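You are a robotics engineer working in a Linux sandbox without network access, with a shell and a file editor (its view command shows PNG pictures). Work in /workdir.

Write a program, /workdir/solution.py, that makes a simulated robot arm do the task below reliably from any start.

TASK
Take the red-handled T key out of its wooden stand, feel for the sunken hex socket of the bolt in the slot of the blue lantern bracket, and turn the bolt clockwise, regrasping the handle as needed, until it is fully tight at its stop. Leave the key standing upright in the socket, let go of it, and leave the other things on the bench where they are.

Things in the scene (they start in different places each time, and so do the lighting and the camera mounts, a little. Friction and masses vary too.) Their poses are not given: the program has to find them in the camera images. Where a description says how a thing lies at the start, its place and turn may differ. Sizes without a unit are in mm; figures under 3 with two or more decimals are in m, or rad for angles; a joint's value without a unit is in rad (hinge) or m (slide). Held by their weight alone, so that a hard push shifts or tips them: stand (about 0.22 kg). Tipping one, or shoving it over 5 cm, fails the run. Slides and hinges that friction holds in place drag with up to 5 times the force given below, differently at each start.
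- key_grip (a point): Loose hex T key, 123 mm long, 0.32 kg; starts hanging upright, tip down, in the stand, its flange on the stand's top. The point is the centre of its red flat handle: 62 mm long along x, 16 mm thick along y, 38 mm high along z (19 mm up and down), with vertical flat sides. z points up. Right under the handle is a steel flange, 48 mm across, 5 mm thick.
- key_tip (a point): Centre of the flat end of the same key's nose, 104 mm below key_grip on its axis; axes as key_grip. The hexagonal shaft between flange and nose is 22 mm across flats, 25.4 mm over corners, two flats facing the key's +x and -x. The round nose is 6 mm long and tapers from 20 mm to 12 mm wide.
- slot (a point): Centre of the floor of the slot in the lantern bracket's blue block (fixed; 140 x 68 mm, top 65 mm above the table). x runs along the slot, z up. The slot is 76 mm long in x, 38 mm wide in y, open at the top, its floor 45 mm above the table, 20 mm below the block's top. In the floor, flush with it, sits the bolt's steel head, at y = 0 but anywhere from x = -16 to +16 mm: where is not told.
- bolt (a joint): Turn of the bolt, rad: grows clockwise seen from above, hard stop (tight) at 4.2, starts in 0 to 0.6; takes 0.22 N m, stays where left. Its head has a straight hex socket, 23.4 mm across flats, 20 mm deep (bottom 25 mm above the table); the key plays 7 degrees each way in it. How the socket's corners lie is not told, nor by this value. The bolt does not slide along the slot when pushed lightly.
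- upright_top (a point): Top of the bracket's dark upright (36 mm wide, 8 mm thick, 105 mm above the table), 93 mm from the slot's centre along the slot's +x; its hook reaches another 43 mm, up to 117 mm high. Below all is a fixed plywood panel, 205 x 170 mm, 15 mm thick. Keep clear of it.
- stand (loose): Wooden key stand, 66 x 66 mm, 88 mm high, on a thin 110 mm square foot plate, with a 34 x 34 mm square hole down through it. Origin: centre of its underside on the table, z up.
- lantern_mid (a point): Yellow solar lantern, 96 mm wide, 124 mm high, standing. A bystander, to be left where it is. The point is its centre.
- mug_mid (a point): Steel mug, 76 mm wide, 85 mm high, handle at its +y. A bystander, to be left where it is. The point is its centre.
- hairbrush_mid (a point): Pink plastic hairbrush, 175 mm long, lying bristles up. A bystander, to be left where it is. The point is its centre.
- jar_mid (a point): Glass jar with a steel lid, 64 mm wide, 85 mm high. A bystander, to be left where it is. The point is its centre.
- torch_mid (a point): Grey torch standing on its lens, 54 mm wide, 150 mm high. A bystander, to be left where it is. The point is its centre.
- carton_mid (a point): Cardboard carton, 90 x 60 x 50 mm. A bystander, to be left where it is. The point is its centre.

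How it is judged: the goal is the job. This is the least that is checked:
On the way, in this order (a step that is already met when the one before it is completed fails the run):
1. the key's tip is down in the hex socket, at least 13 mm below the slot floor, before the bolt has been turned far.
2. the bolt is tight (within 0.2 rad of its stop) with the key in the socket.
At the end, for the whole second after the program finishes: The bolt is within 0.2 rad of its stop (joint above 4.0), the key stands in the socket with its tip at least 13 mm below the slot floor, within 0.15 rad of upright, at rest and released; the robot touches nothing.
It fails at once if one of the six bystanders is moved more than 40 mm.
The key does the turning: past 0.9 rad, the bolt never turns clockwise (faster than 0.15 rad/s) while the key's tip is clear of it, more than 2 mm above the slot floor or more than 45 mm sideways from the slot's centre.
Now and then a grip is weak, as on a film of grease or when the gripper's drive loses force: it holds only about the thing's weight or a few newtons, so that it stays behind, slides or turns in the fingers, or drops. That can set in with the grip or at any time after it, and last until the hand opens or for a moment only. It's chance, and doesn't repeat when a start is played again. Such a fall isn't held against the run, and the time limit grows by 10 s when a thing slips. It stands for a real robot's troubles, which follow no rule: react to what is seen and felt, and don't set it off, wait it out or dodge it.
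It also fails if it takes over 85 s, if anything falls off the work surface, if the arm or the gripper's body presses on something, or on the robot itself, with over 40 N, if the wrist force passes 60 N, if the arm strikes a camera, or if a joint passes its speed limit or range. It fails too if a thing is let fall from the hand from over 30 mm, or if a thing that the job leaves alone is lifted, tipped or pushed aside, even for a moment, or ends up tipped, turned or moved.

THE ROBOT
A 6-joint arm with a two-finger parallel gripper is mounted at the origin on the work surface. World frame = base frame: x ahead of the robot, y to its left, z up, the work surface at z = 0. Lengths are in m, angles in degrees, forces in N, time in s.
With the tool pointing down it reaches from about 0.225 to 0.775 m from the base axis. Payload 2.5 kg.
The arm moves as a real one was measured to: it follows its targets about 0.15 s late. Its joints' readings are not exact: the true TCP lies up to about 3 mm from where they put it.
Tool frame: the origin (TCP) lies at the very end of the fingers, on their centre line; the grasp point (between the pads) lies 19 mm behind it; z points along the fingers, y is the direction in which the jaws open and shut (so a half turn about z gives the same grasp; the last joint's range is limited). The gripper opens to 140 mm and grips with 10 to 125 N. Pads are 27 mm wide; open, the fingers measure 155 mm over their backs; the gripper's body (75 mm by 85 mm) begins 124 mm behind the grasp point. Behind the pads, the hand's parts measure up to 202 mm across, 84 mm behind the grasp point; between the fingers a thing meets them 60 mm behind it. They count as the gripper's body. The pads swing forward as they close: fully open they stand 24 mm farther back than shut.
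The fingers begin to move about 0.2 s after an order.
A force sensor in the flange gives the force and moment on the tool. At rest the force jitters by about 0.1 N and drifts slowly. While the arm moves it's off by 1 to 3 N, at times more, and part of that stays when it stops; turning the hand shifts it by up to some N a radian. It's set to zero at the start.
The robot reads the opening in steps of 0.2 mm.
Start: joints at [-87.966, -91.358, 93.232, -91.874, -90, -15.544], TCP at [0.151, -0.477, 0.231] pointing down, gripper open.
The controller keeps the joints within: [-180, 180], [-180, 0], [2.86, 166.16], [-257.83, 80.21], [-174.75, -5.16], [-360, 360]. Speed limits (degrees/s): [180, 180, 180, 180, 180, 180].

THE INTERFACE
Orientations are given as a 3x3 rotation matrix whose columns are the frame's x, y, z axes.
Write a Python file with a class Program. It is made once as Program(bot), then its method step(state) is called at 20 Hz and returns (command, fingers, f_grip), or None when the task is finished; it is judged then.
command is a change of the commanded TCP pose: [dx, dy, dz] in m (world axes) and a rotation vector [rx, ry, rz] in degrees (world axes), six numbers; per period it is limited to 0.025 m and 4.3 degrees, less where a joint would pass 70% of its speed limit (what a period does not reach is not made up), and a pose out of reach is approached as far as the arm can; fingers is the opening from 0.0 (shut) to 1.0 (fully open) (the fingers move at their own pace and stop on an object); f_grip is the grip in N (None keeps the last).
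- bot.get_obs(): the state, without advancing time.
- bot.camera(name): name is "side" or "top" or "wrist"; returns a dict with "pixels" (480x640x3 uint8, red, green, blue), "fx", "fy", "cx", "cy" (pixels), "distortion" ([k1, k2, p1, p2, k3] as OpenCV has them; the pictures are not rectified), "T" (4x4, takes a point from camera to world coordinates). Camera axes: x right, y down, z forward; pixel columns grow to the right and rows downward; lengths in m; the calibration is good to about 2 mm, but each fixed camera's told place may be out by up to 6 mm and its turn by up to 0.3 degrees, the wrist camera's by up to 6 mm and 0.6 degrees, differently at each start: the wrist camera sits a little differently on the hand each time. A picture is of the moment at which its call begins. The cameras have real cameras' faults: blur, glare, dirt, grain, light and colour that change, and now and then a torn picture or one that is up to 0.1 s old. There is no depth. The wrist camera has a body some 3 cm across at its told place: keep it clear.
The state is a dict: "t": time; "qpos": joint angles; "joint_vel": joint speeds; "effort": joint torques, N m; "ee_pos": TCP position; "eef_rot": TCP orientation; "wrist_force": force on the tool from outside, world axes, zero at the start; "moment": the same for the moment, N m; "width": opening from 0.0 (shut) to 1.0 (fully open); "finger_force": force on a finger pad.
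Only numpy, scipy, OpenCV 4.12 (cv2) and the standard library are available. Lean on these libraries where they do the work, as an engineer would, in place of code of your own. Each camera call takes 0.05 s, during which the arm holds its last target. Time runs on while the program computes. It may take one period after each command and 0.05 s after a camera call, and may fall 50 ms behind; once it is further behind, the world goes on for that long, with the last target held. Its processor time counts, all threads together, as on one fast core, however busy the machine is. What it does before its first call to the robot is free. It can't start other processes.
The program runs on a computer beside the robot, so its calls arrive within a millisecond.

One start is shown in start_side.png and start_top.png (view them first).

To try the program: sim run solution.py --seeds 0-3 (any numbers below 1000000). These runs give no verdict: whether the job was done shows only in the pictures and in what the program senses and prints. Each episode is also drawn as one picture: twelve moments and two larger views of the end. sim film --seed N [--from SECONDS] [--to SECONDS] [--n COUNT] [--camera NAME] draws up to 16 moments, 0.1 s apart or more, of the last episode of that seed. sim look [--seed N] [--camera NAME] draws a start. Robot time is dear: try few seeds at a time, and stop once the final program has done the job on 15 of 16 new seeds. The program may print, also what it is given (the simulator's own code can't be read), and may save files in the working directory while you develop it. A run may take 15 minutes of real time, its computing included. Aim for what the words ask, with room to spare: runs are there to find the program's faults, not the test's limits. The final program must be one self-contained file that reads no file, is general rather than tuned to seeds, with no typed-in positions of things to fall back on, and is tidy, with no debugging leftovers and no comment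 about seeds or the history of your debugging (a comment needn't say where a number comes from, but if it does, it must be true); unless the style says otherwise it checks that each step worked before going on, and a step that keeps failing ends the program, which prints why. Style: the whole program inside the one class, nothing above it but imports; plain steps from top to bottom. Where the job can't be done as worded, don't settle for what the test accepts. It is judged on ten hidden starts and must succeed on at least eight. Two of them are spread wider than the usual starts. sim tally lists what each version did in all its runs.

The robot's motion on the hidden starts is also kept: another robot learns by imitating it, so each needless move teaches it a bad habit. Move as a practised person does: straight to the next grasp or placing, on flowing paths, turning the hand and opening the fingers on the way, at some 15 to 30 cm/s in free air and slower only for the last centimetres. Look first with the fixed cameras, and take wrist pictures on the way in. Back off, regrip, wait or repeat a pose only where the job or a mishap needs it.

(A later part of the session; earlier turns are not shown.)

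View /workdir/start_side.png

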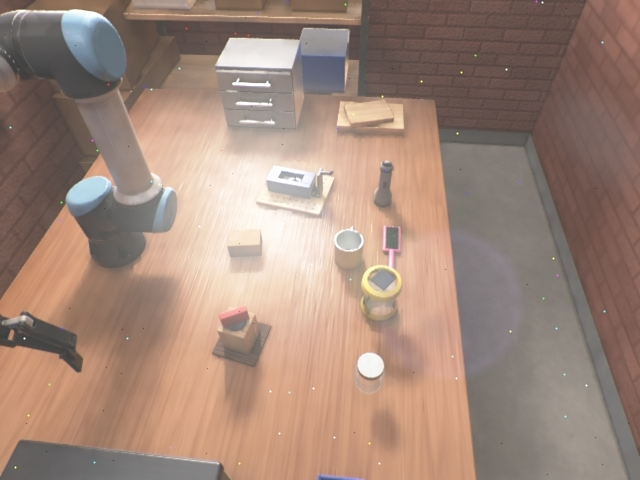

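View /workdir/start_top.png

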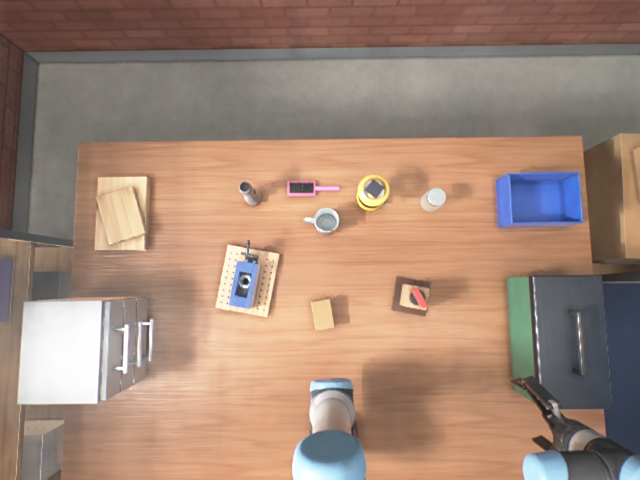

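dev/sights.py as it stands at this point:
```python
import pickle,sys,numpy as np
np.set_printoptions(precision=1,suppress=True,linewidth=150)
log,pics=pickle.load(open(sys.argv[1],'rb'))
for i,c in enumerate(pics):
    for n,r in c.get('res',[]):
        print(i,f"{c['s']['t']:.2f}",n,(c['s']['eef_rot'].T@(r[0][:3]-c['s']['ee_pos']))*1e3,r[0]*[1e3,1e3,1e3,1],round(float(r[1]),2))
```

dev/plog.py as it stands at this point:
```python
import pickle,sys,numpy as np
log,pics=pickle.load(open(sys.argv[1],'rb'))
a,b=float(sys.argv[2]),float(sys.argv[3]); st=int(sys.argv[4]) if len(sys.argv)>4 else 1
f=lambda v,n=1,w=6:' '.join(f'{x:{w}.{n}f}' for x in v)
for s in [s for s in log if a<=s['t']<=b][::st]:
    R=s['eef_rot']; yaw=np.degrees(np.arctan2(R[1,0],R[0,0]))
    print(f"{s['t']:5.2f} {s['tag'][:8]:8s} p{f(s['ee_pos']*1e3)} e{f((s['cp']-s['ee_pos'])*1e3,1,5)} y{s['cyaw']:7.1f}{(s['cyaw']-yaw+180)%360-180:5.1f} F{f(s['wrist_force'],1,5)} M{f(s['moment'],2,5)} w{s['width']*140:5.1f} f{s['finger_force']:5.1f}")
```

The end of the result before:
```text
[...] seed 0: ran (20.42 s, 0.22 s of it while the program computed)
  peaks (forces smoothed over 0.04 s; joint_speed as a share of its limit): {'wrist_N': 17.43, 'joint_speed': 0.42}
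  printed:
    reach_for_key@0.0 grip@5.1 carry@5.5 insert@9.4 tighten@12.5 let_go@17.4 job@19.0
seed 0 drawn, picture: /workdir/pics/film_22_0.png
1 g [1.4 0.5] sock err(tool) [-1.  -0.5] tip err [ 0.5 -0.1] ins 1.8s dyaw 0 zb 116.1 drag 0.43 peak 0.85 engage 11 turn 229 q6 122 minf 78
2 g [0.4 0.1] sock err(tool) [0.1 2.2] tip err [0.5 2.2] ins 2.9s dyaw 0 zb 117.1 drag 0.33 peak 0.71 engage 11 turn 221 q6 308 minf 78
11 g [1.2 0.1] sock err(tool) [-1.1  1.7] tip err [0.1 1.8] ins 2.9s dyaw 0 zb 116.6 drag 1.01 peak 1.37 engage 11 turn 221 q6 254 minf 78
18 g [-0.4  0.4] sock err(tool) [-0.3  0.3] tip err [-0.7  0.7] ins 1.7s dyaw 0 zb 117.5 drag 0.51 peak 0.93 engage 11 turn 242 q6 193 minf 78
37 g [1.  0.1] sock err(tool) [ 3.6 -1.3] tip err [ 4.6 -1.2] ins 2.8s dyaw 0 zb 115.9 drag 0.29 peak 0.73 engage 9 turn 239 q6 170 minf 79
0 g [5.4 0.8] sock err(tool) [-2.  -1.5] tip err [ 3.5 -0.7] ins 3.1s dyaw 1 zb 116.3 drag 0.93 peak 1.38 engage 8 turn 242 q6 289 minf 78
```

```bash
cd /workdir; for s in 0 37 2 11; do python dev/sights.py data/L$s.pkl; done; python dev/plog.py data/L0.pkl 9.3 13.5 1;  python dev/plog.py data/L0.pkl 16.8 19 1; python dev/plog.py data/L37.pkl 8 10.6 2
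```

View /workdir/pics/film_22_0.png

```text
3 3.67 handle [-66.8  10.6  85. ] [404.1 339.8 131.   71.5] 0.59
4 3.82 handle [-35.8   7.5  77.6] [404.1 341.1 131.   71.1] 0.57
5 3.97 handle [-19.7   3.4  60.3] [406.1 345.8 131.   71.2] 0.58
6 4.12 handle [-9.5  1.3 39.6] [405.8 345.5 131.   71.1] 0.56
7 4.27 handle [-2.1  1.  21. ] [404.  342.2 131.   70.1] 0.58
8 4.42 handle [-4.7  0.5  5.8] [405.9 347.1 131.   70.3] 0.56
9 4.57 handle [-3.1  0.7 -6.2] [405.8 347.4 131.   70.1] 0.54
10 7.57 socket [150.5  20.8 191.2] [ 416.1 -145.6   45.   -75.3] 0.72
11 7.72 socket [114.7  20.2 188.6] [ 415.8 -144.8   45.   -78.3] 0.75
12 7.87 socket [ 83.  16. 185.] [ 415.6 -143.9   45.   -78. ] 0.74
13 8.02 socket [ 57.6   9.7 180.5] [ 415.7 -143.5   45.   -76.4] 0.75
14 8.17 socket [ 36.3   4.6 175.4] [ 415.6 -143.4   45.   -78.8] 0.74
3 2.51 handle [ 24.4 -76.2  85.8] [ 613.2 -185.9  131.   -32.3] 0.58
4 2.66 handle [  9.4 -36.4  78.6] [ 604.4 -190.2  131.   -31.3] 0.6
5 2.81 handle [  4.1 -17.2  61.4] [ 609.6 -187.4  131.   -31.2] 0.71
6 2.96 handle [-1.8 -1.7 40.7] [ 605.6 -189.   131.   -32.1] 0.7
7 3.11 handle [-3.3  1.5 21.8] [ 605.3 -188.   131.   -32.4] 0.72
8 3.26 handle [-1.8  1.1  6.5] [ 605.8 -188.2  131.   -32.5] 0.73
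9 3.41 handle [ 0.   0.3 -5.7] [ 606.4 -188.5  131.   -32.7] 0.69
10 5.91 socket [  84.6 -149.9  193.9] [508.  105.2  45.    8.8] 0.45
11 6.06 socket [  97.6 -106.8  191.7] [509.6 105.7  45.   70. ] 0.51
12 6.21 socket [ 90.6 -63.7 188.1] [510.8 105.9  45.   77.2] 0.56
13 6.36 socket [ 75.6 -38.4 183.5] [509.3 112.4  45.   78.7] 0.54
14 6.51 socket [ 46.5 -15.4 178.5] [512.1 103.7  45.   74.1] 0.62
15 6.66 socket [ 30.8  -7.5 172.5] [512.1 108.2  45.   74.4] 0.6
3 3.23 handle [-40.8 -50.1  84.9] [490.  173.1 131.  -61.3] 0.51
4 3.38 handle [-25.7 -30.5  76.9] [494.1 179.  131.  -61.2] 0.7
5 3.53 handle [-10.4 -10.7  59.3] [491.9 175.3 131.  -61.6] 0.76
6 3.68 handle [-3.8 -3.8 38.6] [492.1 175.8 131.  -62.7] 0.75
7 3.83 handle [-0.3 -1.5 20.1] [492.8 175.3 131.  -62.4] 0.72
8 3.98 handle [-1.2 -0.7  5.1] [492.  176.8 131.  -62.5] 0.72
9 6.53 socket [161.   33.7 192.3] [ 558.  -160.4   45.  -105.1] 0.73
10 6.68 socket [127.3  22.1 189.5] [ 558.1 -160.    45.  -103.5] 0.73
11 6.83 socket [ 94.2   8.1 185.6] [ 558.2 -159.3   45.  -105.6] 0.73
12 6.98 socket [ 64.9  -1.1 181. ] [ 558.2 -158.9   45.  -105.1] 0.75
13 7.13 socket [ 39.7  -5.3 175.9] [ 558.8 -158.1   45.  -106. ] 0.71
3 3.53 handle [-18.1 -67.3  84.8] [437.4 304.4 131.  -27.7] 0.48
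4 3.68 handle [ -9.3 -36.9  76.9] [437.2 304.9 131.  -19.4] 0.42
5 3.83 handle [ -3.  -18.   59.2] [439.1 307.5 131.  -28.2] 0.63
6 3.98 handle [ 0.8 -8.2 38.6] [440.7 308.  131.  -29.9] 0.59
7 4.13 handle [-0.4 -3.7 20.1] [439.1 309.  131.  -28.3] 0.66
8 4.28 handle [-0.7 -1.8  5.1] [439.2 308.9 131.  -28.9] 0.69
9 7.73 socket [132.8  82.  191.4] [ 395.6 -259.2   45.   -70. ] 0.62
10 7.88 socket [110.1  54.1 189.2] [ 395.7 -259.3   45.   -71.1] 0.66
11 8.03 socket [ 87.3  28.3 185.8] [ 395.7 -259.3   45.   -71.5] 0.69
12 8.18 socket [ 64.1  11.3 181.3] [ 395.6 -259.2   45.   -71.7] 0.75
13 8.33 socket [ 41.6   2.9 176.3] [ 395.7 -259.    45.   -71.2] 0.78
 9.32 carry    p 415.5 -143.8  147.3 e  0.2  -0.1  -5.3 y  -78.0  0.0 F  0.6  -0.0  -3.7 M 0.02 -0.02  0.00 w 13.4 f 78.1
 9.37 insert   p 415.5 -143.8  145.7 e  0.2  -0.1  -4.5 y  -78.0  0.0 F  0.9   0.1  -3.6 M 0.02 -0.03 -0.00 w 13.4 f 78.1
 9.42 insert   p 415.5 -143.8  144.3 e  0.2  -0.1  -3.8 y  -78.0  0.0 F  0.6  -0.1  -3.5 M 0.01 -0.03  0.00 w 13.4 f 78.1
 9.47 insert   p 415.5 -143.8  143.0 e  0.2  -0.2  -3.3 y  -78.0 -0.0 F  0.6  -0.4  -3.6 M 0.01 -0.02  0.00 w 13.4 f 78.1
 9.52 insert   p 415.5 -143.8  142.0 e  0.2  -0.2  -3.0 y  -78.0  0.0 F  0.4  -0.1  -3.9 M 0.01 -0.02 -0.00 w 13.4 f 78.1
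 9.57 insert   p 415.5 -143.8  141.1 e  0.2  -0.2  -2.8 y  -78.0  0.0 F  0.7  -0.3  -3.4 M 0.02 -0.01  0.00 w 13.4 f 78.1
 9.62 insert   p 415.5 -143.8  140.3 e  0.2  -0.2  -2.8 y  -78.0  0.0 F  0.9  -0.2  -3.3 M 0.01 -0.02 -0.01 w 13.4 f 78.1
 9.67 insert   p 415.5 -143.8  139.4 e  0.2  -0.2  -2.7 y  -78.0  0.0 F  0.3  -0.6  -3.2 M 0.00 -0.02 -0.00 w 13.4 f 78.1
 9.72 insert   p 415.5 -143.8  138.7 e  0.2  -0.1  -2.7 y  -78.0  0.0 F  0.2  -0.4  -3.7 M 0.00 -0.02 -0.00 w 13.4 f 78.1
 9.77 insert   p 415.5 -143.8  137.9 e  0.2  -0.1  -2.7 y  -78.0  0.0 F  0.2  -0.1  -3.3 M 0.01 -0.01  0.00 w 13.4 f 78.1
 9.82 insert   p 415.5 -143.8  137.2 e  0.2  -0.1  -2.7 y  -78.0  0.0 F  0.7  -0.2  -3.6 M 0.01 -0.03 -0.00 w 13.4 f 78.1
 9.87 insert   p 415.5 -143.8  136.4 e  0.2  -0.1  -2.7 y  -78.0  0.0 F  0.4  -0.3  -3.5 M 0.00 -0.02 -0.01 w 13.4 f 78.1
 9.92 insert   p 415.5 -143.8  135.7 e  0.2  -0.2  -2.7 y  -78.0 -0.0 F  0.4  -0.0  -3.3 M 0.00 -0.03 -0.00 w 13.4 f 78.1
 9.97 insert   p 415.5 -143.8  134.9 e  0.2  -0.2  -2.7 y  -78.0  0.0 F -0.1  -0.3  -3.6 M-0.01 -0.02 -0.00 w 13.4 f 78.1
10.02 insert   p 415.5 -143.8  134.2 e  0.2  -0.2  -2.7 y  -78.0  0.0 F  0.0  -0.1  -3.5 M 0.00 -0.02 -0.01 w 13.4 f 78.1
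10.07 insert   p 415.5 -143.8  133.4 e  0.2  -0.2  -2.7 y  -78.0  0.0 F  0.4  -0.0  -3.4 M 0.01 -0.02 -0.00 w 13.4 f 78.1
10.12 insert   p 415.5 -143.8  132.7 e  0.2  -0.1  -2.7 y  -78.0  0.0 F  1.0  -0.1  -3.4 M 0.01 -0.02 -0.01 w 13.4 f 78.1
10.17 insert   p 415.5 -143.8  131.9 e  0.2  -0.1  -2.7 y  -78.0  0.0 F  0.2   0.6  -3.0 M 0.10 -0.00 -0.00 w 13.4 f 78.1
10.22 insert   p 415.5 -143.7  131.2 e  0.2  -0.2  -2.7 y  -78.0 -0.0 F -0.1   0.9  -2.4 M 0.39  0.09  0.00 w 13.4 f 78.2
10.27 insert   p 415.5 -143.6  130.4 e  0.2  -0.2  -2.7 y  -78.0 -0.0 F -0.2   1.6  -1.8 M 0.71  0.18 -0.00 w 13.4 f 78.3
10.32 insert   p 415.5 -143.5  129.7 e  0.1  -0.2  -0.1 y  -78.0 -0.0 F -0.6   2.4   2.8 M 1.10  0.36 -0.00 w 13.4 f 78.8
10.37 insert   p 415.7 -143.7  129.3 e -0.2   0.1  -0.1 y  -78.0 -0.0 F -1.8   2.9  11.5 M 1.28  0.84 -0.02 w 13.4 f 79.8
10.42 insert   p 415.8 -143.7  129.3 e -0.1   0.5  -0.1 y  -78.0 -0.0 F -2.2   3.4  11.5 M 1.37  0.99 -0.01 w 13.4 f 79.8
10.47 insert   p 415.8 -143.6  129.4 e  0.1   0.9  -0.1 y  -78.0 -0.0 F -1.4   3.4   8.8 M 1.26  0.83 -0.01 w 13.4 f 79.6
10.52 insert   p 415.7 -143.4  129.5 e -0.1   1.5  -0.1 y  -78.0 -0.0 F -1.5   2.7   7.6 M 1.09  0.77 -0.02 w 13.4 f 79.5
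10.57 insert   p 415.7 -143.2  129.5 e -0.7   1.8  -0.1 y  -78.0 -0.0 F -1.7   1.8   6.8 M 0.82  0.81 -0.02 w 13.4 f 79.3
10.62 insert   p 415.7 -142.9  129.5 e -1.6   1.8  -0.1 y  -78.0 -0.0 F -1.3   1.0   5.8 M 0.46  0.75 -0.02 w 13.4 f 79.1
10.67 insert   p 415.6 -142.5  129.6 e -2.4   1.2  -0.1 y  -78.0  0.0 F -0.2   0.1   4.8 M 0.08  0.45 -0.02 w 13.4 f 79.1
10.72 insert   p 415.3 -142.1  129.6 e -2.6  -0.0  -0.1 y  -78.0  0.0 F  0.5  -0.6   3.3 M-0.20  0.04 -0.01 w 13.4 f 78.9
10.77 insert   p 414.7 -141.9  129.6 e -2.2  -1.2  -0.1 y  -78.0  0.0 F  1.1  -0.7   1.7 M-0.26 -0.38 -0.00 w 13.4 f 78.7
10.82 insert   p 414.1 -141.8  129.6 e -1.3  -2.3  -0.1 y  -78.0 -0.0 F  1.2  -0.4   0.7 M-0.05 -0.39  0.02 w 13.4 f 78.6
10.87 insert   p 413.5 -142.0  129.6 e -0.1  -2.8  -0.1 y  -78.0 -0.0 F  0.9   0.3   0.4 M 0.13 -0.30  0.01 w 13.4 f 78.6
10.92 insert   p 413.2 -142.5  129.6 e  1.1  -2.7  -0.1 y  -78.0 -0.0 F  1.2   0.9   1.5 M 0.36 -0.16  0.01 w 13.4 f 78.7
10.97 insert   p 413.2 -143.2  129.6 e  2.0  -2.1  -0.1 y  -78.0 -0.0 F  0.6   1.8   2.3 M 0.61  0.00  0.01 w 13.4 f 78.8
11.02 insert   p 413.5 -143.8  129.6 e  2.6  -1.1  -0.1 y  -78.0 -0.0 F -0.0   2.5   3.5 M 1.04  0.31 -0.00 w 13.4 f 78.9
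11.07 insert   p 413.9 -144.2  129.6 e  2.8   0.1  -0.1 y  -78.0 -0.0 F -1.2   3.6   4.7 M 1.40  0.79 -0.02 w 13.4 f 79.1
11.12 insert   p 414.5 -144.4  129.5 e  2.5   1.3  -0.1 y  -78.0 -0.0 F -3.2   3.6   6.0 M 1.57  1.35 -0.03 w 13.4 f 79.2
11.17 insert   p 415.1 -144.3  129.5 e  1.7   2.4  -0.1 y  -78.0 -0.0 F -4.0   3.9   6.7 M 1.55  1.57 -0.04 w 13.4 f 79.3
11.22 insert   p 415.8 -144.0  129.5 e  0.6   3.1  -0.1 y  -78.0 -0.0 F -3.5   3.6   5.6 M 1.35  1.38 -0.03 w 13.4 f 79.3
11.27 insert   p 416.2 -143.4  129.6 e -0.6   3.3  -0.1 y  -78.0 -0.0 F -3.1   2.1   5.8 M 0.88  1.29 -0.03 w 13.4 f 79.2
11.32 insert   p 416.4 -142.7  129.6 e -1.7   3.1  -0.1 y  -78.0  0.0 F -3.0   0.2   4.6 M 0.25  1.17 -0.03 w 13.4 f 79.1
11.37 insert   p 416.2 -141.9  129.6 e -2.6   2.4  -0.1 y  -77.9  0.1 F -2.0  -0.9   3.1 M-0.30  0.79 -0.03 w 13.4 f 78.9
11.42 insert   p 415.8 -141.2  129.6 e -3.2   1.3  -0.1 y  -77.7  0.3 F -0.4  -1.7   1.1 M-0.44  0.24 -0.02 w 13.4 f 78.8
11.47 insert   p 415.3 -140.6  129.6 e -3.3  -0.0  -0.1 y  -77.5  0.5 F  0.8  -0.9  -0.0 M-0.30 -0.26 -0.00 w 13.4 f 78.6
11.52 insert   p 414.5 -140.2  129.6 e -2.9  -1.3  -0.1 y  -77.2  0.7 F  1.1  -0.3  -0.6 M-0.08 -0.33 -0.01 w 13.4 f 78.5
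11.57 insert   p 413.5 -140.1  129.5 e -1.9  -1.4  -0.7 y  -77.2  0.6 F  0.5   0.3  -3.9 M-0.02 -0.03 -0.00 w 13.4 f 78.1
11.62 insert   p 412.7 -140.3  129.3 e -1.1  -1.1  -1.3 y  -77.2  0.4 F  1.3  -0.2  -3.7 M-0.01 -0.49  0.01 w 13.4 f 78.2
11.67 insert   p 412.3 -140.7  129.2 e -0.6  -0.7  -2.0 y  -77.2  0.2 F  2.1  -0.4  -3.0 M 0.02 -0.73  0.01 w 13.4 f 78.2
11.72 insert   p 412.1 -141.0  128.9 e -0.3  -0.5  -2.4 y  -77.2  0.1 F  2.8   0.2  -3.1 M 0.19 -0.96  0.03 w 13.4 f 78.2
11.77 insert   p 412.0 -141.1  128.4 e -0.1  -0.3  -2.6 y  -77.2  0.1 F  3.1   0.3  -3.0 M 0.29 -1.09  0.02 w 13.4 f 78.2
11.82 insert   p 412.0 -141.2  127.7 e  0.1  -0.2  -2.7 y  -77.2  0.0 F  3.3   0.5  -3.2 M 0.36 -1.15  0.03 w 13.4 f 78.2
11.87 insert   p 412.0 -141.2  127.1 e  0.1  -0.2  -2.8 y  -77.2  0.0 F  2.8   0.6  -3.0 M 0.37 -1.13  0.03 w 13.4 f 78.2
11.92 insert   p 412.1 -141.1  126.3 e  0.2  -0.2  -3.3 y  -77.2  0.0 F  3.7   0.7  -2.8 M 0.38 -1.08  0.03 w 13.4 f 78.2
11.97 insert   p 412.2 -141.1  125.6 e  0.2  -0.1  -3.8 y  -77.2 -0.0 F  3.1   0.9  -3.2 M 0.37 -0.99  0.03 w 13.4 f 78.2
12.02 insert   p 412.3 -141.1  124.7 e  0.3  -0.1  -4.2 y  -77.2 -0.0 F  2.7   0.5  -3.4 M 0.36 -0.87  0.02 w 13.4 f 78.3
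12.07 insert   p 412.3 -141.1  123.7 e  0.3  -0.1  -4.5 y  -77.2 -0.0 F  2.8   0.5  -3.2 M 0.34 -0.81  0.03 w 13.4 f 78.3
12.12 insert   p 412.4 -141.1  122.6 e  0.3  -0.1  -4.6 y  -77.2 -0.0 F  2.5   0.6  -3.0 M 0.31 -0.74  0.02 w 13.4 f 78.3
12.17 insert   p 412.5 -141.0  121.4 e  0.3  -0.1  -4.2 y  -77.2 -0.0 F  2.0   0.5  -3.5 M 0.28 -0.66  0.02 w 13.4 f 78.2
12.22 insert   p 412.6 -141.0  120.2 e  0.2  -0.1  -3.7 y  -77.2 -0.0 F  1.8   0.5  -3.0 M 0.24 -0.61  0.02 w 13.4 f 78.2
12.27 insert   p 412.6 -141.0  119.1 e  0.2  -0.1  -3.3 y  -77.2 -0.0 F  1.4   0.6  -3.4 M 0.22 -0.56  0.01 w 13.4 f 78.2
12.32 insert   p 412.7 -141.0  118.0 e  0.2  -0.1  -3.0 y  -77.2 -0.0 F  1.7   0.8  -3.5 M 0.19 -0.52  0.02 w 13.4 f 78.2
12.37 insert   p 412.7 -140.9  117.2 e  0.2  -0.1  -2.9 y  -77.2 -0.0 F  1.5   0.8  -3.3 M 0.18 -0.46  0.01 w 13.4 f 78.2
12.42 insert   p 412.8 -140.9  116.3 e  0.2  -0.1  -2.8 y  -77.2 -0.0 F  0.7   0.8  -3.4 M 0.15 -0.41  0.01 w 13.4 f 78.2
12.47 tighten  p 412.9 -141.0  115.7 e  0.0   0.0   0.7 y  -77.7 -0.5 F -0.4   2.0  10.7 M 0.59  0.18  0.00 w 13.4 f 79.7
12.52 tighten  p 413.3 -141.2  115.6 e -0.6   0.4   0.8 y  -78.7 -1.5 F -2.3   3.8  20.7 M 1.37  1.23 -0.00 w 13.4 f 80.9
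12.57 tighten  p 413.3 -141.2  115.7 e -0.6   0.5   0.7 y  -80.2 -2.9 F -1.4   3.3  11.0 M 1.04  0.77  0.00 w 13.4 f 79.9
12.62 tighten  p 413.1 -140.9  115.8 e -0.4   0.3   0.6 y  -82.2 -4.5 F  0.7   1.0   0.8 M 0.32 -0.10  0.02 w 13.4 f 78.7
12.67 tighten  p 412.9 -140.8  115.9 e -0.2   0.1   0.5 y  -84.7 -6.3 F  1.3  -0.0  -4.0 M 0.11 -0.58  0.02 w 13.4 f 78.2
12.72 tighten  p 412.8 -140.6  116.0 e -0.0   0.0   0.4 y  -87.7 -8.2 F  2.5  -0.3  -4.2 M 0.01 -0.93  0.04 w 13.4 f 78.2
12.77 tighten  p 412.9 -140.6  116.1 e  0.1  -0.0   0.3 y  -91.2-10.1 F  3.3  -0.1  -3.6 M 0.02 -1.22  0.05 w 13.4 f 78.2
12.82 tighten  p 413.0 -140.6  116.2 e  0.1  -0.1   0.1 y  -95.0-11.8 F  4.3  -0.5  -4.3 M-0.02 -1.53  0.12 w 13.4 f 78.2
12.87 tighten  p 413.1 -140.5  116.3 e  0.2  -0.1   0.1 y  -98.7-13.0 F  4.8  -0.8  -4.4 M-0.13 -1.68  0.55 w 13.4 f 78.2
12.92 tighten  p 413.3 -140.5  116.3 e  0.3  -0.2   0.1 y -102.5-13.8 F  5.9  -1.5  -5.5 M-0.21 -1.92  0.84 w 13.4 f 78.3
12.97 tighten  p 413.5 -140.5  116.3 e  0.4  -0.2   0.0 y -106.2-14.2 F  7.3  -1.6  -4.5 M-0.27 -2.09  0.86 w 13.1 f 78.3
13.02 tighten  p 413.7 -140.5  116.3 e  0.4  -0.2   0.0 y -110.0-14.5 F  8.0  -2.7  -6.1 M-0.31 -2.25  0.86 w 13.1 f 78.2
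13.07 tighten  p 413.9 -140.5  116.3 e  0.5  -0.3   0.0 y -113.7-14.6 F  8.6  -1.2  -5.9 M-0.35 -2.38  0.87 w 13.1 f 78.2
13.12 tighten  p 414.2 -140.6  116.3 e  0.6  -0.3   0.0 y -117.5-14.7 F  7.7  -1.6  -5.9 M-0.42 -2.47  0.87 w 13.1 f 78.2
13.17 tighten  p 414.5 -140.6  116.4 e  0.6  -0.3   0.0 y -121.2-14.7 F  8.4  -2.6  -5.7 M-0.49 -2.53  0.87 w 13.1 f 78.2
13.22 tighten  p 414.7 -140.7  116.4 e  0.7  -0.3   0.0 y -125.0-14.8 F  8.9  -3.4  -6.0 M-0.58 -2.59  0.87 w 13.1 f 78.2
13.27 tighten  p 415.1 -140.8  116.4 e  0.7  -0.3   0.0 y -128.7-14.8 F  8.5  -2.9  -7.0 M-0.68 -2.60  0.87 w 13.1 f 78.1
13.32 tighten  p 415.4 -140.9  116.4 e  0.7  -0.3   0.0 y -132.5-14.8 F  9.8  -4.7  -6.7 M-0.76 -2.59  0.87 w 13.1 f 78.1
13.37 tighten  p 415.7 -141.0  116.4 e  0.7  -0.3   0.0 y -136.2-14.8 F  9.9  -4.3  -7.2 M-0.87 -2.57  0.88 w 13.1 f 78.1
13.42 tighten  p 416.0 -141.1  116.4 e  0.7  -0.4  -0.0 y -140.0-14.8 F 10.1  -4.4  -6.5 M-0.96 -2.51  0.87 w 13.1 f 78.1
13.47 tighten  p 416.3 -141.2  116.4 e  0.7  -0.4  -0.0 y -143.7-14.8 F  8.9  -5.4  -6.1 M-1.08 -2.44  0.88 w 13.1 f 78.0
16.82 tighten  p 411.0 -150.1  116.2 e -0.2  -0.1   0.1 y -320.8 -5.0 F -7.8  -5.2   1.0 M 0.69  0.77  0.92 w 13.1 f 79.0
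16.87 tighten  p 410.9 -150.1  116.2 e -0.2  -0.1   0.1 y -322.1 -5.0 F -7.7  -5.4   1.0 M 0.71  0.75  0.92 w 13.1 f 79.0
16.92 tighten  p 410.8 -150.0  116.2 e -0.2  -0.1   0.1 y -323.3 -5.0 F -7.9  -5.4   0.5 M 0.72  0.72  0.91 w 13.1 f 79.0
16.97 tighten  p 410.7 -149.9  116.2 e -0.2  -0.1   0.1 y -324.6 -5.0 F -8.4  -5.6   0.7 M 0.73  0.71  0.92 w 13.1 f 79.0
17.02 tighten  p 410.6 -149.8  116.2 e -0.2  -0.1   0.1 y -325.8 -5.0 F -8.1  -5.0   1.1 M 0.76  0.69  0.91 w 13.1 f 79.0
17.07 tighten  p 410.6 -149.7  116.2 e -0.2  -0.1   0.1 y -327.1 -5.0 F -7.9  -5.3   0.9 M 0.78  0.67  0.92 w 13.1 f 79.0
17.12 tighten  p 410.5 -149.6  116.2 e -0.2  -0.1   0.1 y -328.3 -5.0 F -7.9  -4.2   1.5 M 0.79  0.64  0.99 w 13.4 f 79.3
17.17 tighten  p 410.4 -149.5  116.2 e -0.2  -0.1   0.1 y -329.6 -5.0 F -8.0  -4.3   0.8 M 0.80  0.58  1.17 w 13.4 f 79.4
17.22 tighten  p 410.3 -149.4  116.2 e -0.2  -0.1   0.2 y -325.4  0.5 F -7.8  -4.4  -0.4 M 0.80  0.55  1.28 w 13.4 f 79.6
17.27 tighten  p 410.3 -149.3  116.2 e -0.2  -0.2   0.2 y -321.9  5.2 F -7.7  -4.4  -0.0 M 0.78  0.47  1.38 w 13.4 f 79.9
17.32 tighten  p 410.2 -149.3  116.2 e -0.2  -0.2   0.2 y -321.9  5.3 F -7.5  -4.5  -0.7 M 0.72  0.43  0.95 w 13.4 f 79.1
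17.37 let_go   p 410.1 -149.2  116.2 e -0.1  -0.2   0.2 y -321.9  4.1 F -7.1  -5.2  -1.8 M 0.50  0.26  0.32 w 13.1 f 78.7
17.42 let_go   p 410.1 -149.2  116.2 e -0.0  -0.2   0.2 y -321.9  2.5 F -7.0  -5.8  -3.0 M 0.30  0.10  0.32 w 13.1 f 78.6
17.47 let_go   p 410.0 -149.2  116.2 e -0.0  -0.2   0.2 y -321.9  1.4 F -6.3  -6.6  -3.0 M 0.17 -0.01  0.27 w 13.1 f 78.6
17.52 let_go   p 410.0 -149.2  116.2 e  0.0  -0.2   0.2 y -321.9  0.8 F -6.3  -6.2  -3.5 M 0.09 -0.08  0.25 w 13.1 f 78.6
17.57 let_go   p 410.0 -149.2  116.2 e  0.0  -0.2   0.2 y -321.9  0.4 F -6.5  -6.2  -4.0 M 0.05 -0.12  0.29 w 13.1 f 78.6
17.62 let_go   p 409.9 -149.2  116.1 e  0.1  -0.2   0.2 y -321.9  0.2 F -7.3  -6.9  -0.7 M-0.23  0.26  0.09 w 23.1 f  0.0
17.67 let_go   p 410.0 -149.4  116.3 e  0.0  -0.0   0.8 y -321.9  0.1 F -7.6  -7.4  -0.3 M-0.26  0.25  0.10 w 35.5 f  0.0
17.72 let_go   p 410.0 -149.4  116.4 e -0.0   0.0   3.0 y -321.9  0.1 F -7.8  -6.9  -0.6 M-0.25  0.26  0.10 w 47.9 f  0.0
17.77 let_go   p 410.0 -149.4  116.5 e  0.1  -0.0   6.6 y -321.9  0.0 F -7.8  -7.3  -0.9 M-0.25  0.26  0.09 w 49.8 f  0.0
17.82 let_go   p 410.0 -149.4  117.1 e  0.1  -0.1  11.2 y -321.9  0.0 F -7.5  -7.4  -0.8 M-0.24  0.25  0.09 w 50.1 f  0.0
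17.87 let_go   p 409.9 -149.3  118.7 e  0.1  -0.1  15.6 y -321.9  0.0 F -7.2  -6.8  -1.2 M-0.25  0.25  0.09 w 50.1 f  0.0
17.92 let_go   p 409.9 -149.3  121.3 e  0.1  -0.1  18.4 y -321.9  0.0 F -7.1  -6.3  -1.2 M-0.24  0.25  0.09 w 50.1 f  0.0
17.97 let_go   p 409.9 -149.3  125.2 e  0.1  -0.1  19.5 y -321.9  0.0 F -7.4  -6.3  -0.1 M-0.24  0.24  0.09 w 50.1 f  0.0
18.02 let_go   p 410.0 -149.4  129.9 e  0.0  -0.0  19.5 y -321.9  0.0 F -8.2  -6.7  -1.1 M-0.25  0.24  0.09 w 50.1 f  0.0
18.07 let_go   p 410.1 -149.4  134.9 e -0.0   0.0  18.7 y -321.9  0.0 F -7.5  -6.0  -0.1 M-0.24  0.25  0.09 w 50.1 f  0.0
18.12 let_go   p 410.1 -149.5  139.9 e -0.1   0.1  17.7 y -321.9  0.0 F -7.2  -6.8  -0.6 M-0.24  0.25  0.08 w 50.1 f  0.0
18.17 let_go   p 410.1 -149.5  144.8 e -0.1   0.1  16.5 y -321.9  0.0 F -7.4  -7.2  -1.0 M-0.25  0.24  0.08 w 50.1 f  0.0
18.22 let_go   p 410.1 -149.5  149.3 e -0.1   0.1  15.4 y -321.9  0.0 F -8.1  -8.2  -0.4 M-0.26  0.26  0.09 w 50.1 f  0.0
18.27 let_go   p 410.1 -149.5  153.5 e -0.1   0.1  14.2 y -321.9  0.0 F -7.5  -7.3  -0.7 M-0.25  0.25  0.09 w 50.1 f  0.0
18.32 let_go   p 410.1 -149.5  157.5 e -0.1   0.1  13.2 y -321.9  0.0 F -7.2  -7.1  -0.1 M-0.26  0.25  0.09 w 50.1 f  0.0
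18.37 let_go   p 410.1 -149.5  161.1 e -0.1   0.1  12.2 y -321.9  0.0 F -7.3  -7.5   0.6 M-0.25  0.25  0.09 w 50.1 f  0.0
18.42 let_go   p 410.1 -149.5  164.5 e -0.1   0.1  11.2 y -321.9  0.0 F -7.9  -6.9   0.2 M-0.25  0.26  0.09 w 50.1 f  0.0
18.47 let_go   p 410.1 -149.5  167.6 e -0.1   0.1  10.4 y -321.9  0.0 F -7.2  -7.1  -0.7 M-0.24  0.25  0.09 w 50.1 f  0.0
18.52 let_go   p 410.1 -149.5  170.5 e -0.1   0.1   9.6 y -321.9  0.0 F -7.7  -7.2  -0.2 M-0.24  0.25  0.09 w 50.1 f  0.0
18.57 let_go   p 410.1 -149.5  173.2 e -0.1   0.0   8.8 y -321.9 -0.0 F -7.7  -6.7   0.3 M-0.24  0.25  0.09 w 50.1 f  0.0
18.62 let_go   p 410.1 -149.5  175.6 e -0.0   0.0   8.2 y -321.9  0.0 F -7.7  -6.5  -0.2 M-0.25  0.26  0.09 w 50.1 f  0.0
18.67 let_go   p 410.1 -149.5  177.9 e -0.0   0.0   7.5 y -321.9  0.0 F -7.6  -7.2  -0.9 M-0.24  0.26  0.09 w 50.1 f  0.0
18.72 let_go   p 410.1 -149.4  180.0 e -0.0   0.0   6.3 y -321.9  0.0 F -7.4  -6.9  -0.3 M-0.25  0.27  0.09 w 50.1 f  0.0
18.77 let_go   p 410.1 -149.4  181.9 e -0.0   0.0   4.5 y -321.9  0.0 F -7.7  -7.2  -0.1 M-0.25  0.25  0.09 w 50.1 f  0.0
18.82 let_go   p 410.1 -149.5  183.6 e -0.0   0.0   2.8 y -321.9 -0.0 F -7.5  -6.0  -0.1 M-0.24  0.25  0.09 w 50.1 f  0.0
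18.87 let_go   p 410.1 -149.5  184.8 e -0.1   0.1   1.6 y -321.9  0.0 F -7.4  -6.8  -0.3 M-0.25  0.24  0.09 w 50.1 f  0.0
18.92 let_go   p 410.1 -149.5  185.5 e -0.1   0.0   0.8 y -321.9  0.0 F -7.0  -7.1  -0.4 M-0.26  0.24  0.08 w 50.1 f  0.0
18.97 job      p 410.1 -149.4  185.9 e -0.0   0.0   0.4 y -321.9  0.0 F -7.3  -7.1  -0.5 M-0.25  0.24  0.09 w 50.1 f  0.0
 8.01 insert   p 510.6  105.9  141.0 e  0.2  -0.0  -2.8 y   74.4  0.0 F  5.8  -3.3  -2.7 M-0.05 -0.07 -0.04 w 13.4 f 79.1
 8.11 insert   p 510.6  105.9  139.5 e  0.2  -0.0  -2.7 y   74.4  0.0 F  5.9  -2.9  -2.6 M-0.04 -0.07 -0.04 w 13.4 f 79.1
 8.21 insert   p 510.6  105.9  137.9 e  0.2  -0.0  -2.7 y   74.4  0.0 F  5.2  -3.2  -2.6 M-0.04 -0.07 -0.04 w 13.4 f 79.1
 8.31 insert   p 510.6  105.9  136.4 e  0.2  -0.0  -2.7 y   74.4  0.0 F  5.5  -3.4  -2.6 M-0.05 -0.07 -0.04 w 13.4 f 79.1
 8.41 insert   p 510.6  105.9  134.9 e  0.2  -0.0  -2.7 y   74.4  0.0 F  4.5  -3.5  -2.8 M-0.04 -0.07 -0.04 w 13.4 f 79.1
 8.51 insert   p 510.6  105.9  133.4 e  0.2  -0.0  -2.7 y   74.4  0.0 F  5.1  -4.0  -2.5 M-0.15 -0.04 -0.04 w 13.4 f 79.1
 8.61 insert   p 510.7  105.7  132.0 e  0.1   0.1  -2.7 y   74.4  0.0 F  4.9  -4.4  -1.2 M-0.67  0.11 -0.05 w 13.4 f 79.1
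 8.71 insert   p 510.7  105.5  130.6 e  0.0   0.1  -0.1 y   74.4  0.0 F  4.3  -6.6   0.1 M-1.25  0.24 -0.04 w 13.4 f 79.3
 8.81 insert   p 510.7  105.3  130.4 e  0.4   0.2  -0.9 y   74.4  0.0 F  5.0  -6.1  -1.3 M-1.28  0.15 -0.04 w 13.4 f 79.2
 8.91 insert   p 510.8  105.2  130.2 e  0.2   0.9  -0.1 y   74.4  0.0 F  4.1  -6.4   0.5 M-1.24  0.34 -0.05 w 13.4 f 79.4
 9.01 insert   p 510.9  105.3  130.0 e -1.3   1.2  -0.1 y   74.4  0.0 F  4.3  -6.7   0.4 M-1.39  0.38 -0.04 w 13.4 f 79.4
 9.11 insert   p 510.6  105.5  130.0 e -2.4  -0.4  -0.1 y   74.4  0.0 F  5.7  -6.9   0.3 M-1.68 -0.03 -0.05 w 13.4 f 79.4
 9.21 insert   p 509.6  105.3  130.0 e -1.2  -2.5  -0.1 y   74.4  0.0 F  6.7  -6.7  -0.2 M-1.52 -0.71 -0.05 w 13.4 f 79.3
 9.31 insert   p 508.9  104.3  130.1 e  0.3  -2.4  -0.9 y   74.4  0.0 F  7.1  -4.7  -0.8 M-0.60 -0.90 -0.05 w 13.4 f 79.3
 9.41 insert   p 508.9  102.8  129.8 e  0.4  -1.0  -2.1 y   74.4  0.0 F  6.0  -4.1  -2.2 M-0.28 -0.35 -0.04 w 13.4 f 79.1
 9.51 insert   p 509.4  102.2  129.3 e  1.6  -0.9  -0.1 y   74.4  0.0 F  3.7  -2.4   9.6 M 0.36  0.61 -0.03 w 13.4 f 80.5
 9.61 insert   p 509.9  101.9  129.4 e  2.5   0.4  -0.1 y   74.4 -0.0 F  3.7  -3.0   4.5 M 0.32  0.57 -0.03 w 13.4 f 79.9
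 9.71 insert   p 511.0  101.8  129.1 e  1.8   1.4  -0.6 y   74.4 -0.0 F  5.1  -3.2  -2.7 M-0.07 -0.05 -0.04 w 13.4 f 79.0
 9.81 insert   p 511.9  102.4  128.8 e  0.8   0.7  -1.8 y   74.4  0.0 F  3.7  -4.7  -2.3 M-0.67  0.53 -0.03 w 13.4 f 79.1
 9.91 insert   p 512.2  102.6  127.8 e  0.4   0.2  -2.3 y   74.4  0.0 F  3.3  -5.6  -2.6 M-0.99  0.84 -0.03 w 13.4 f 79.1
10.01 insert   p 512.2  102.6  126.5 e  0.2   0.0  -3.0 y   74.4  0.0 F  3.3  -6.0  -2.2 M-1.02  0.82 -0.03 w 13.4 f 79.1
10.11 insert   p 512.1  102.5  124.9 e  0.0  -0.1  -4.0 y   74.4  0.0 F  3.8  -5.4  -2.0 M-0.95  0.68 -0.03 w 13.4 f 79.1
10.21 insert   p 511.9  102.3  122.9 e  0.0  -0.1  -4.4 y   74.4  0.0 F  4.1  -5.3  -1.9 M-0.81  0.49 -0.03 w 13.4 f 79.1
10.31 insert   p 511.8  102.2  120.5 e  0.1  -0.1  -3.6 y   74.4  0.0 F  4.2  -4.6  -2.2 M-0.65  0.34 -0.03 w 13.4 f 79.1
10.41 insert   p 511.7  102.0  118.4 e  0.1  -0.1  -2.9 y   74.4  0.0 F  4.7  -4.4  -2.5 M-0.52  0.20 -0.04 w 13.4 f 79.1
10.51 insert   p 511.6  102.0  116.7 e  0.2  -0.0  -2.7 y   74.4  0.0 F  5.3  -4.3  -2.6 M-0.42  0.13 -0.04 w 13.4 f 79.1
```

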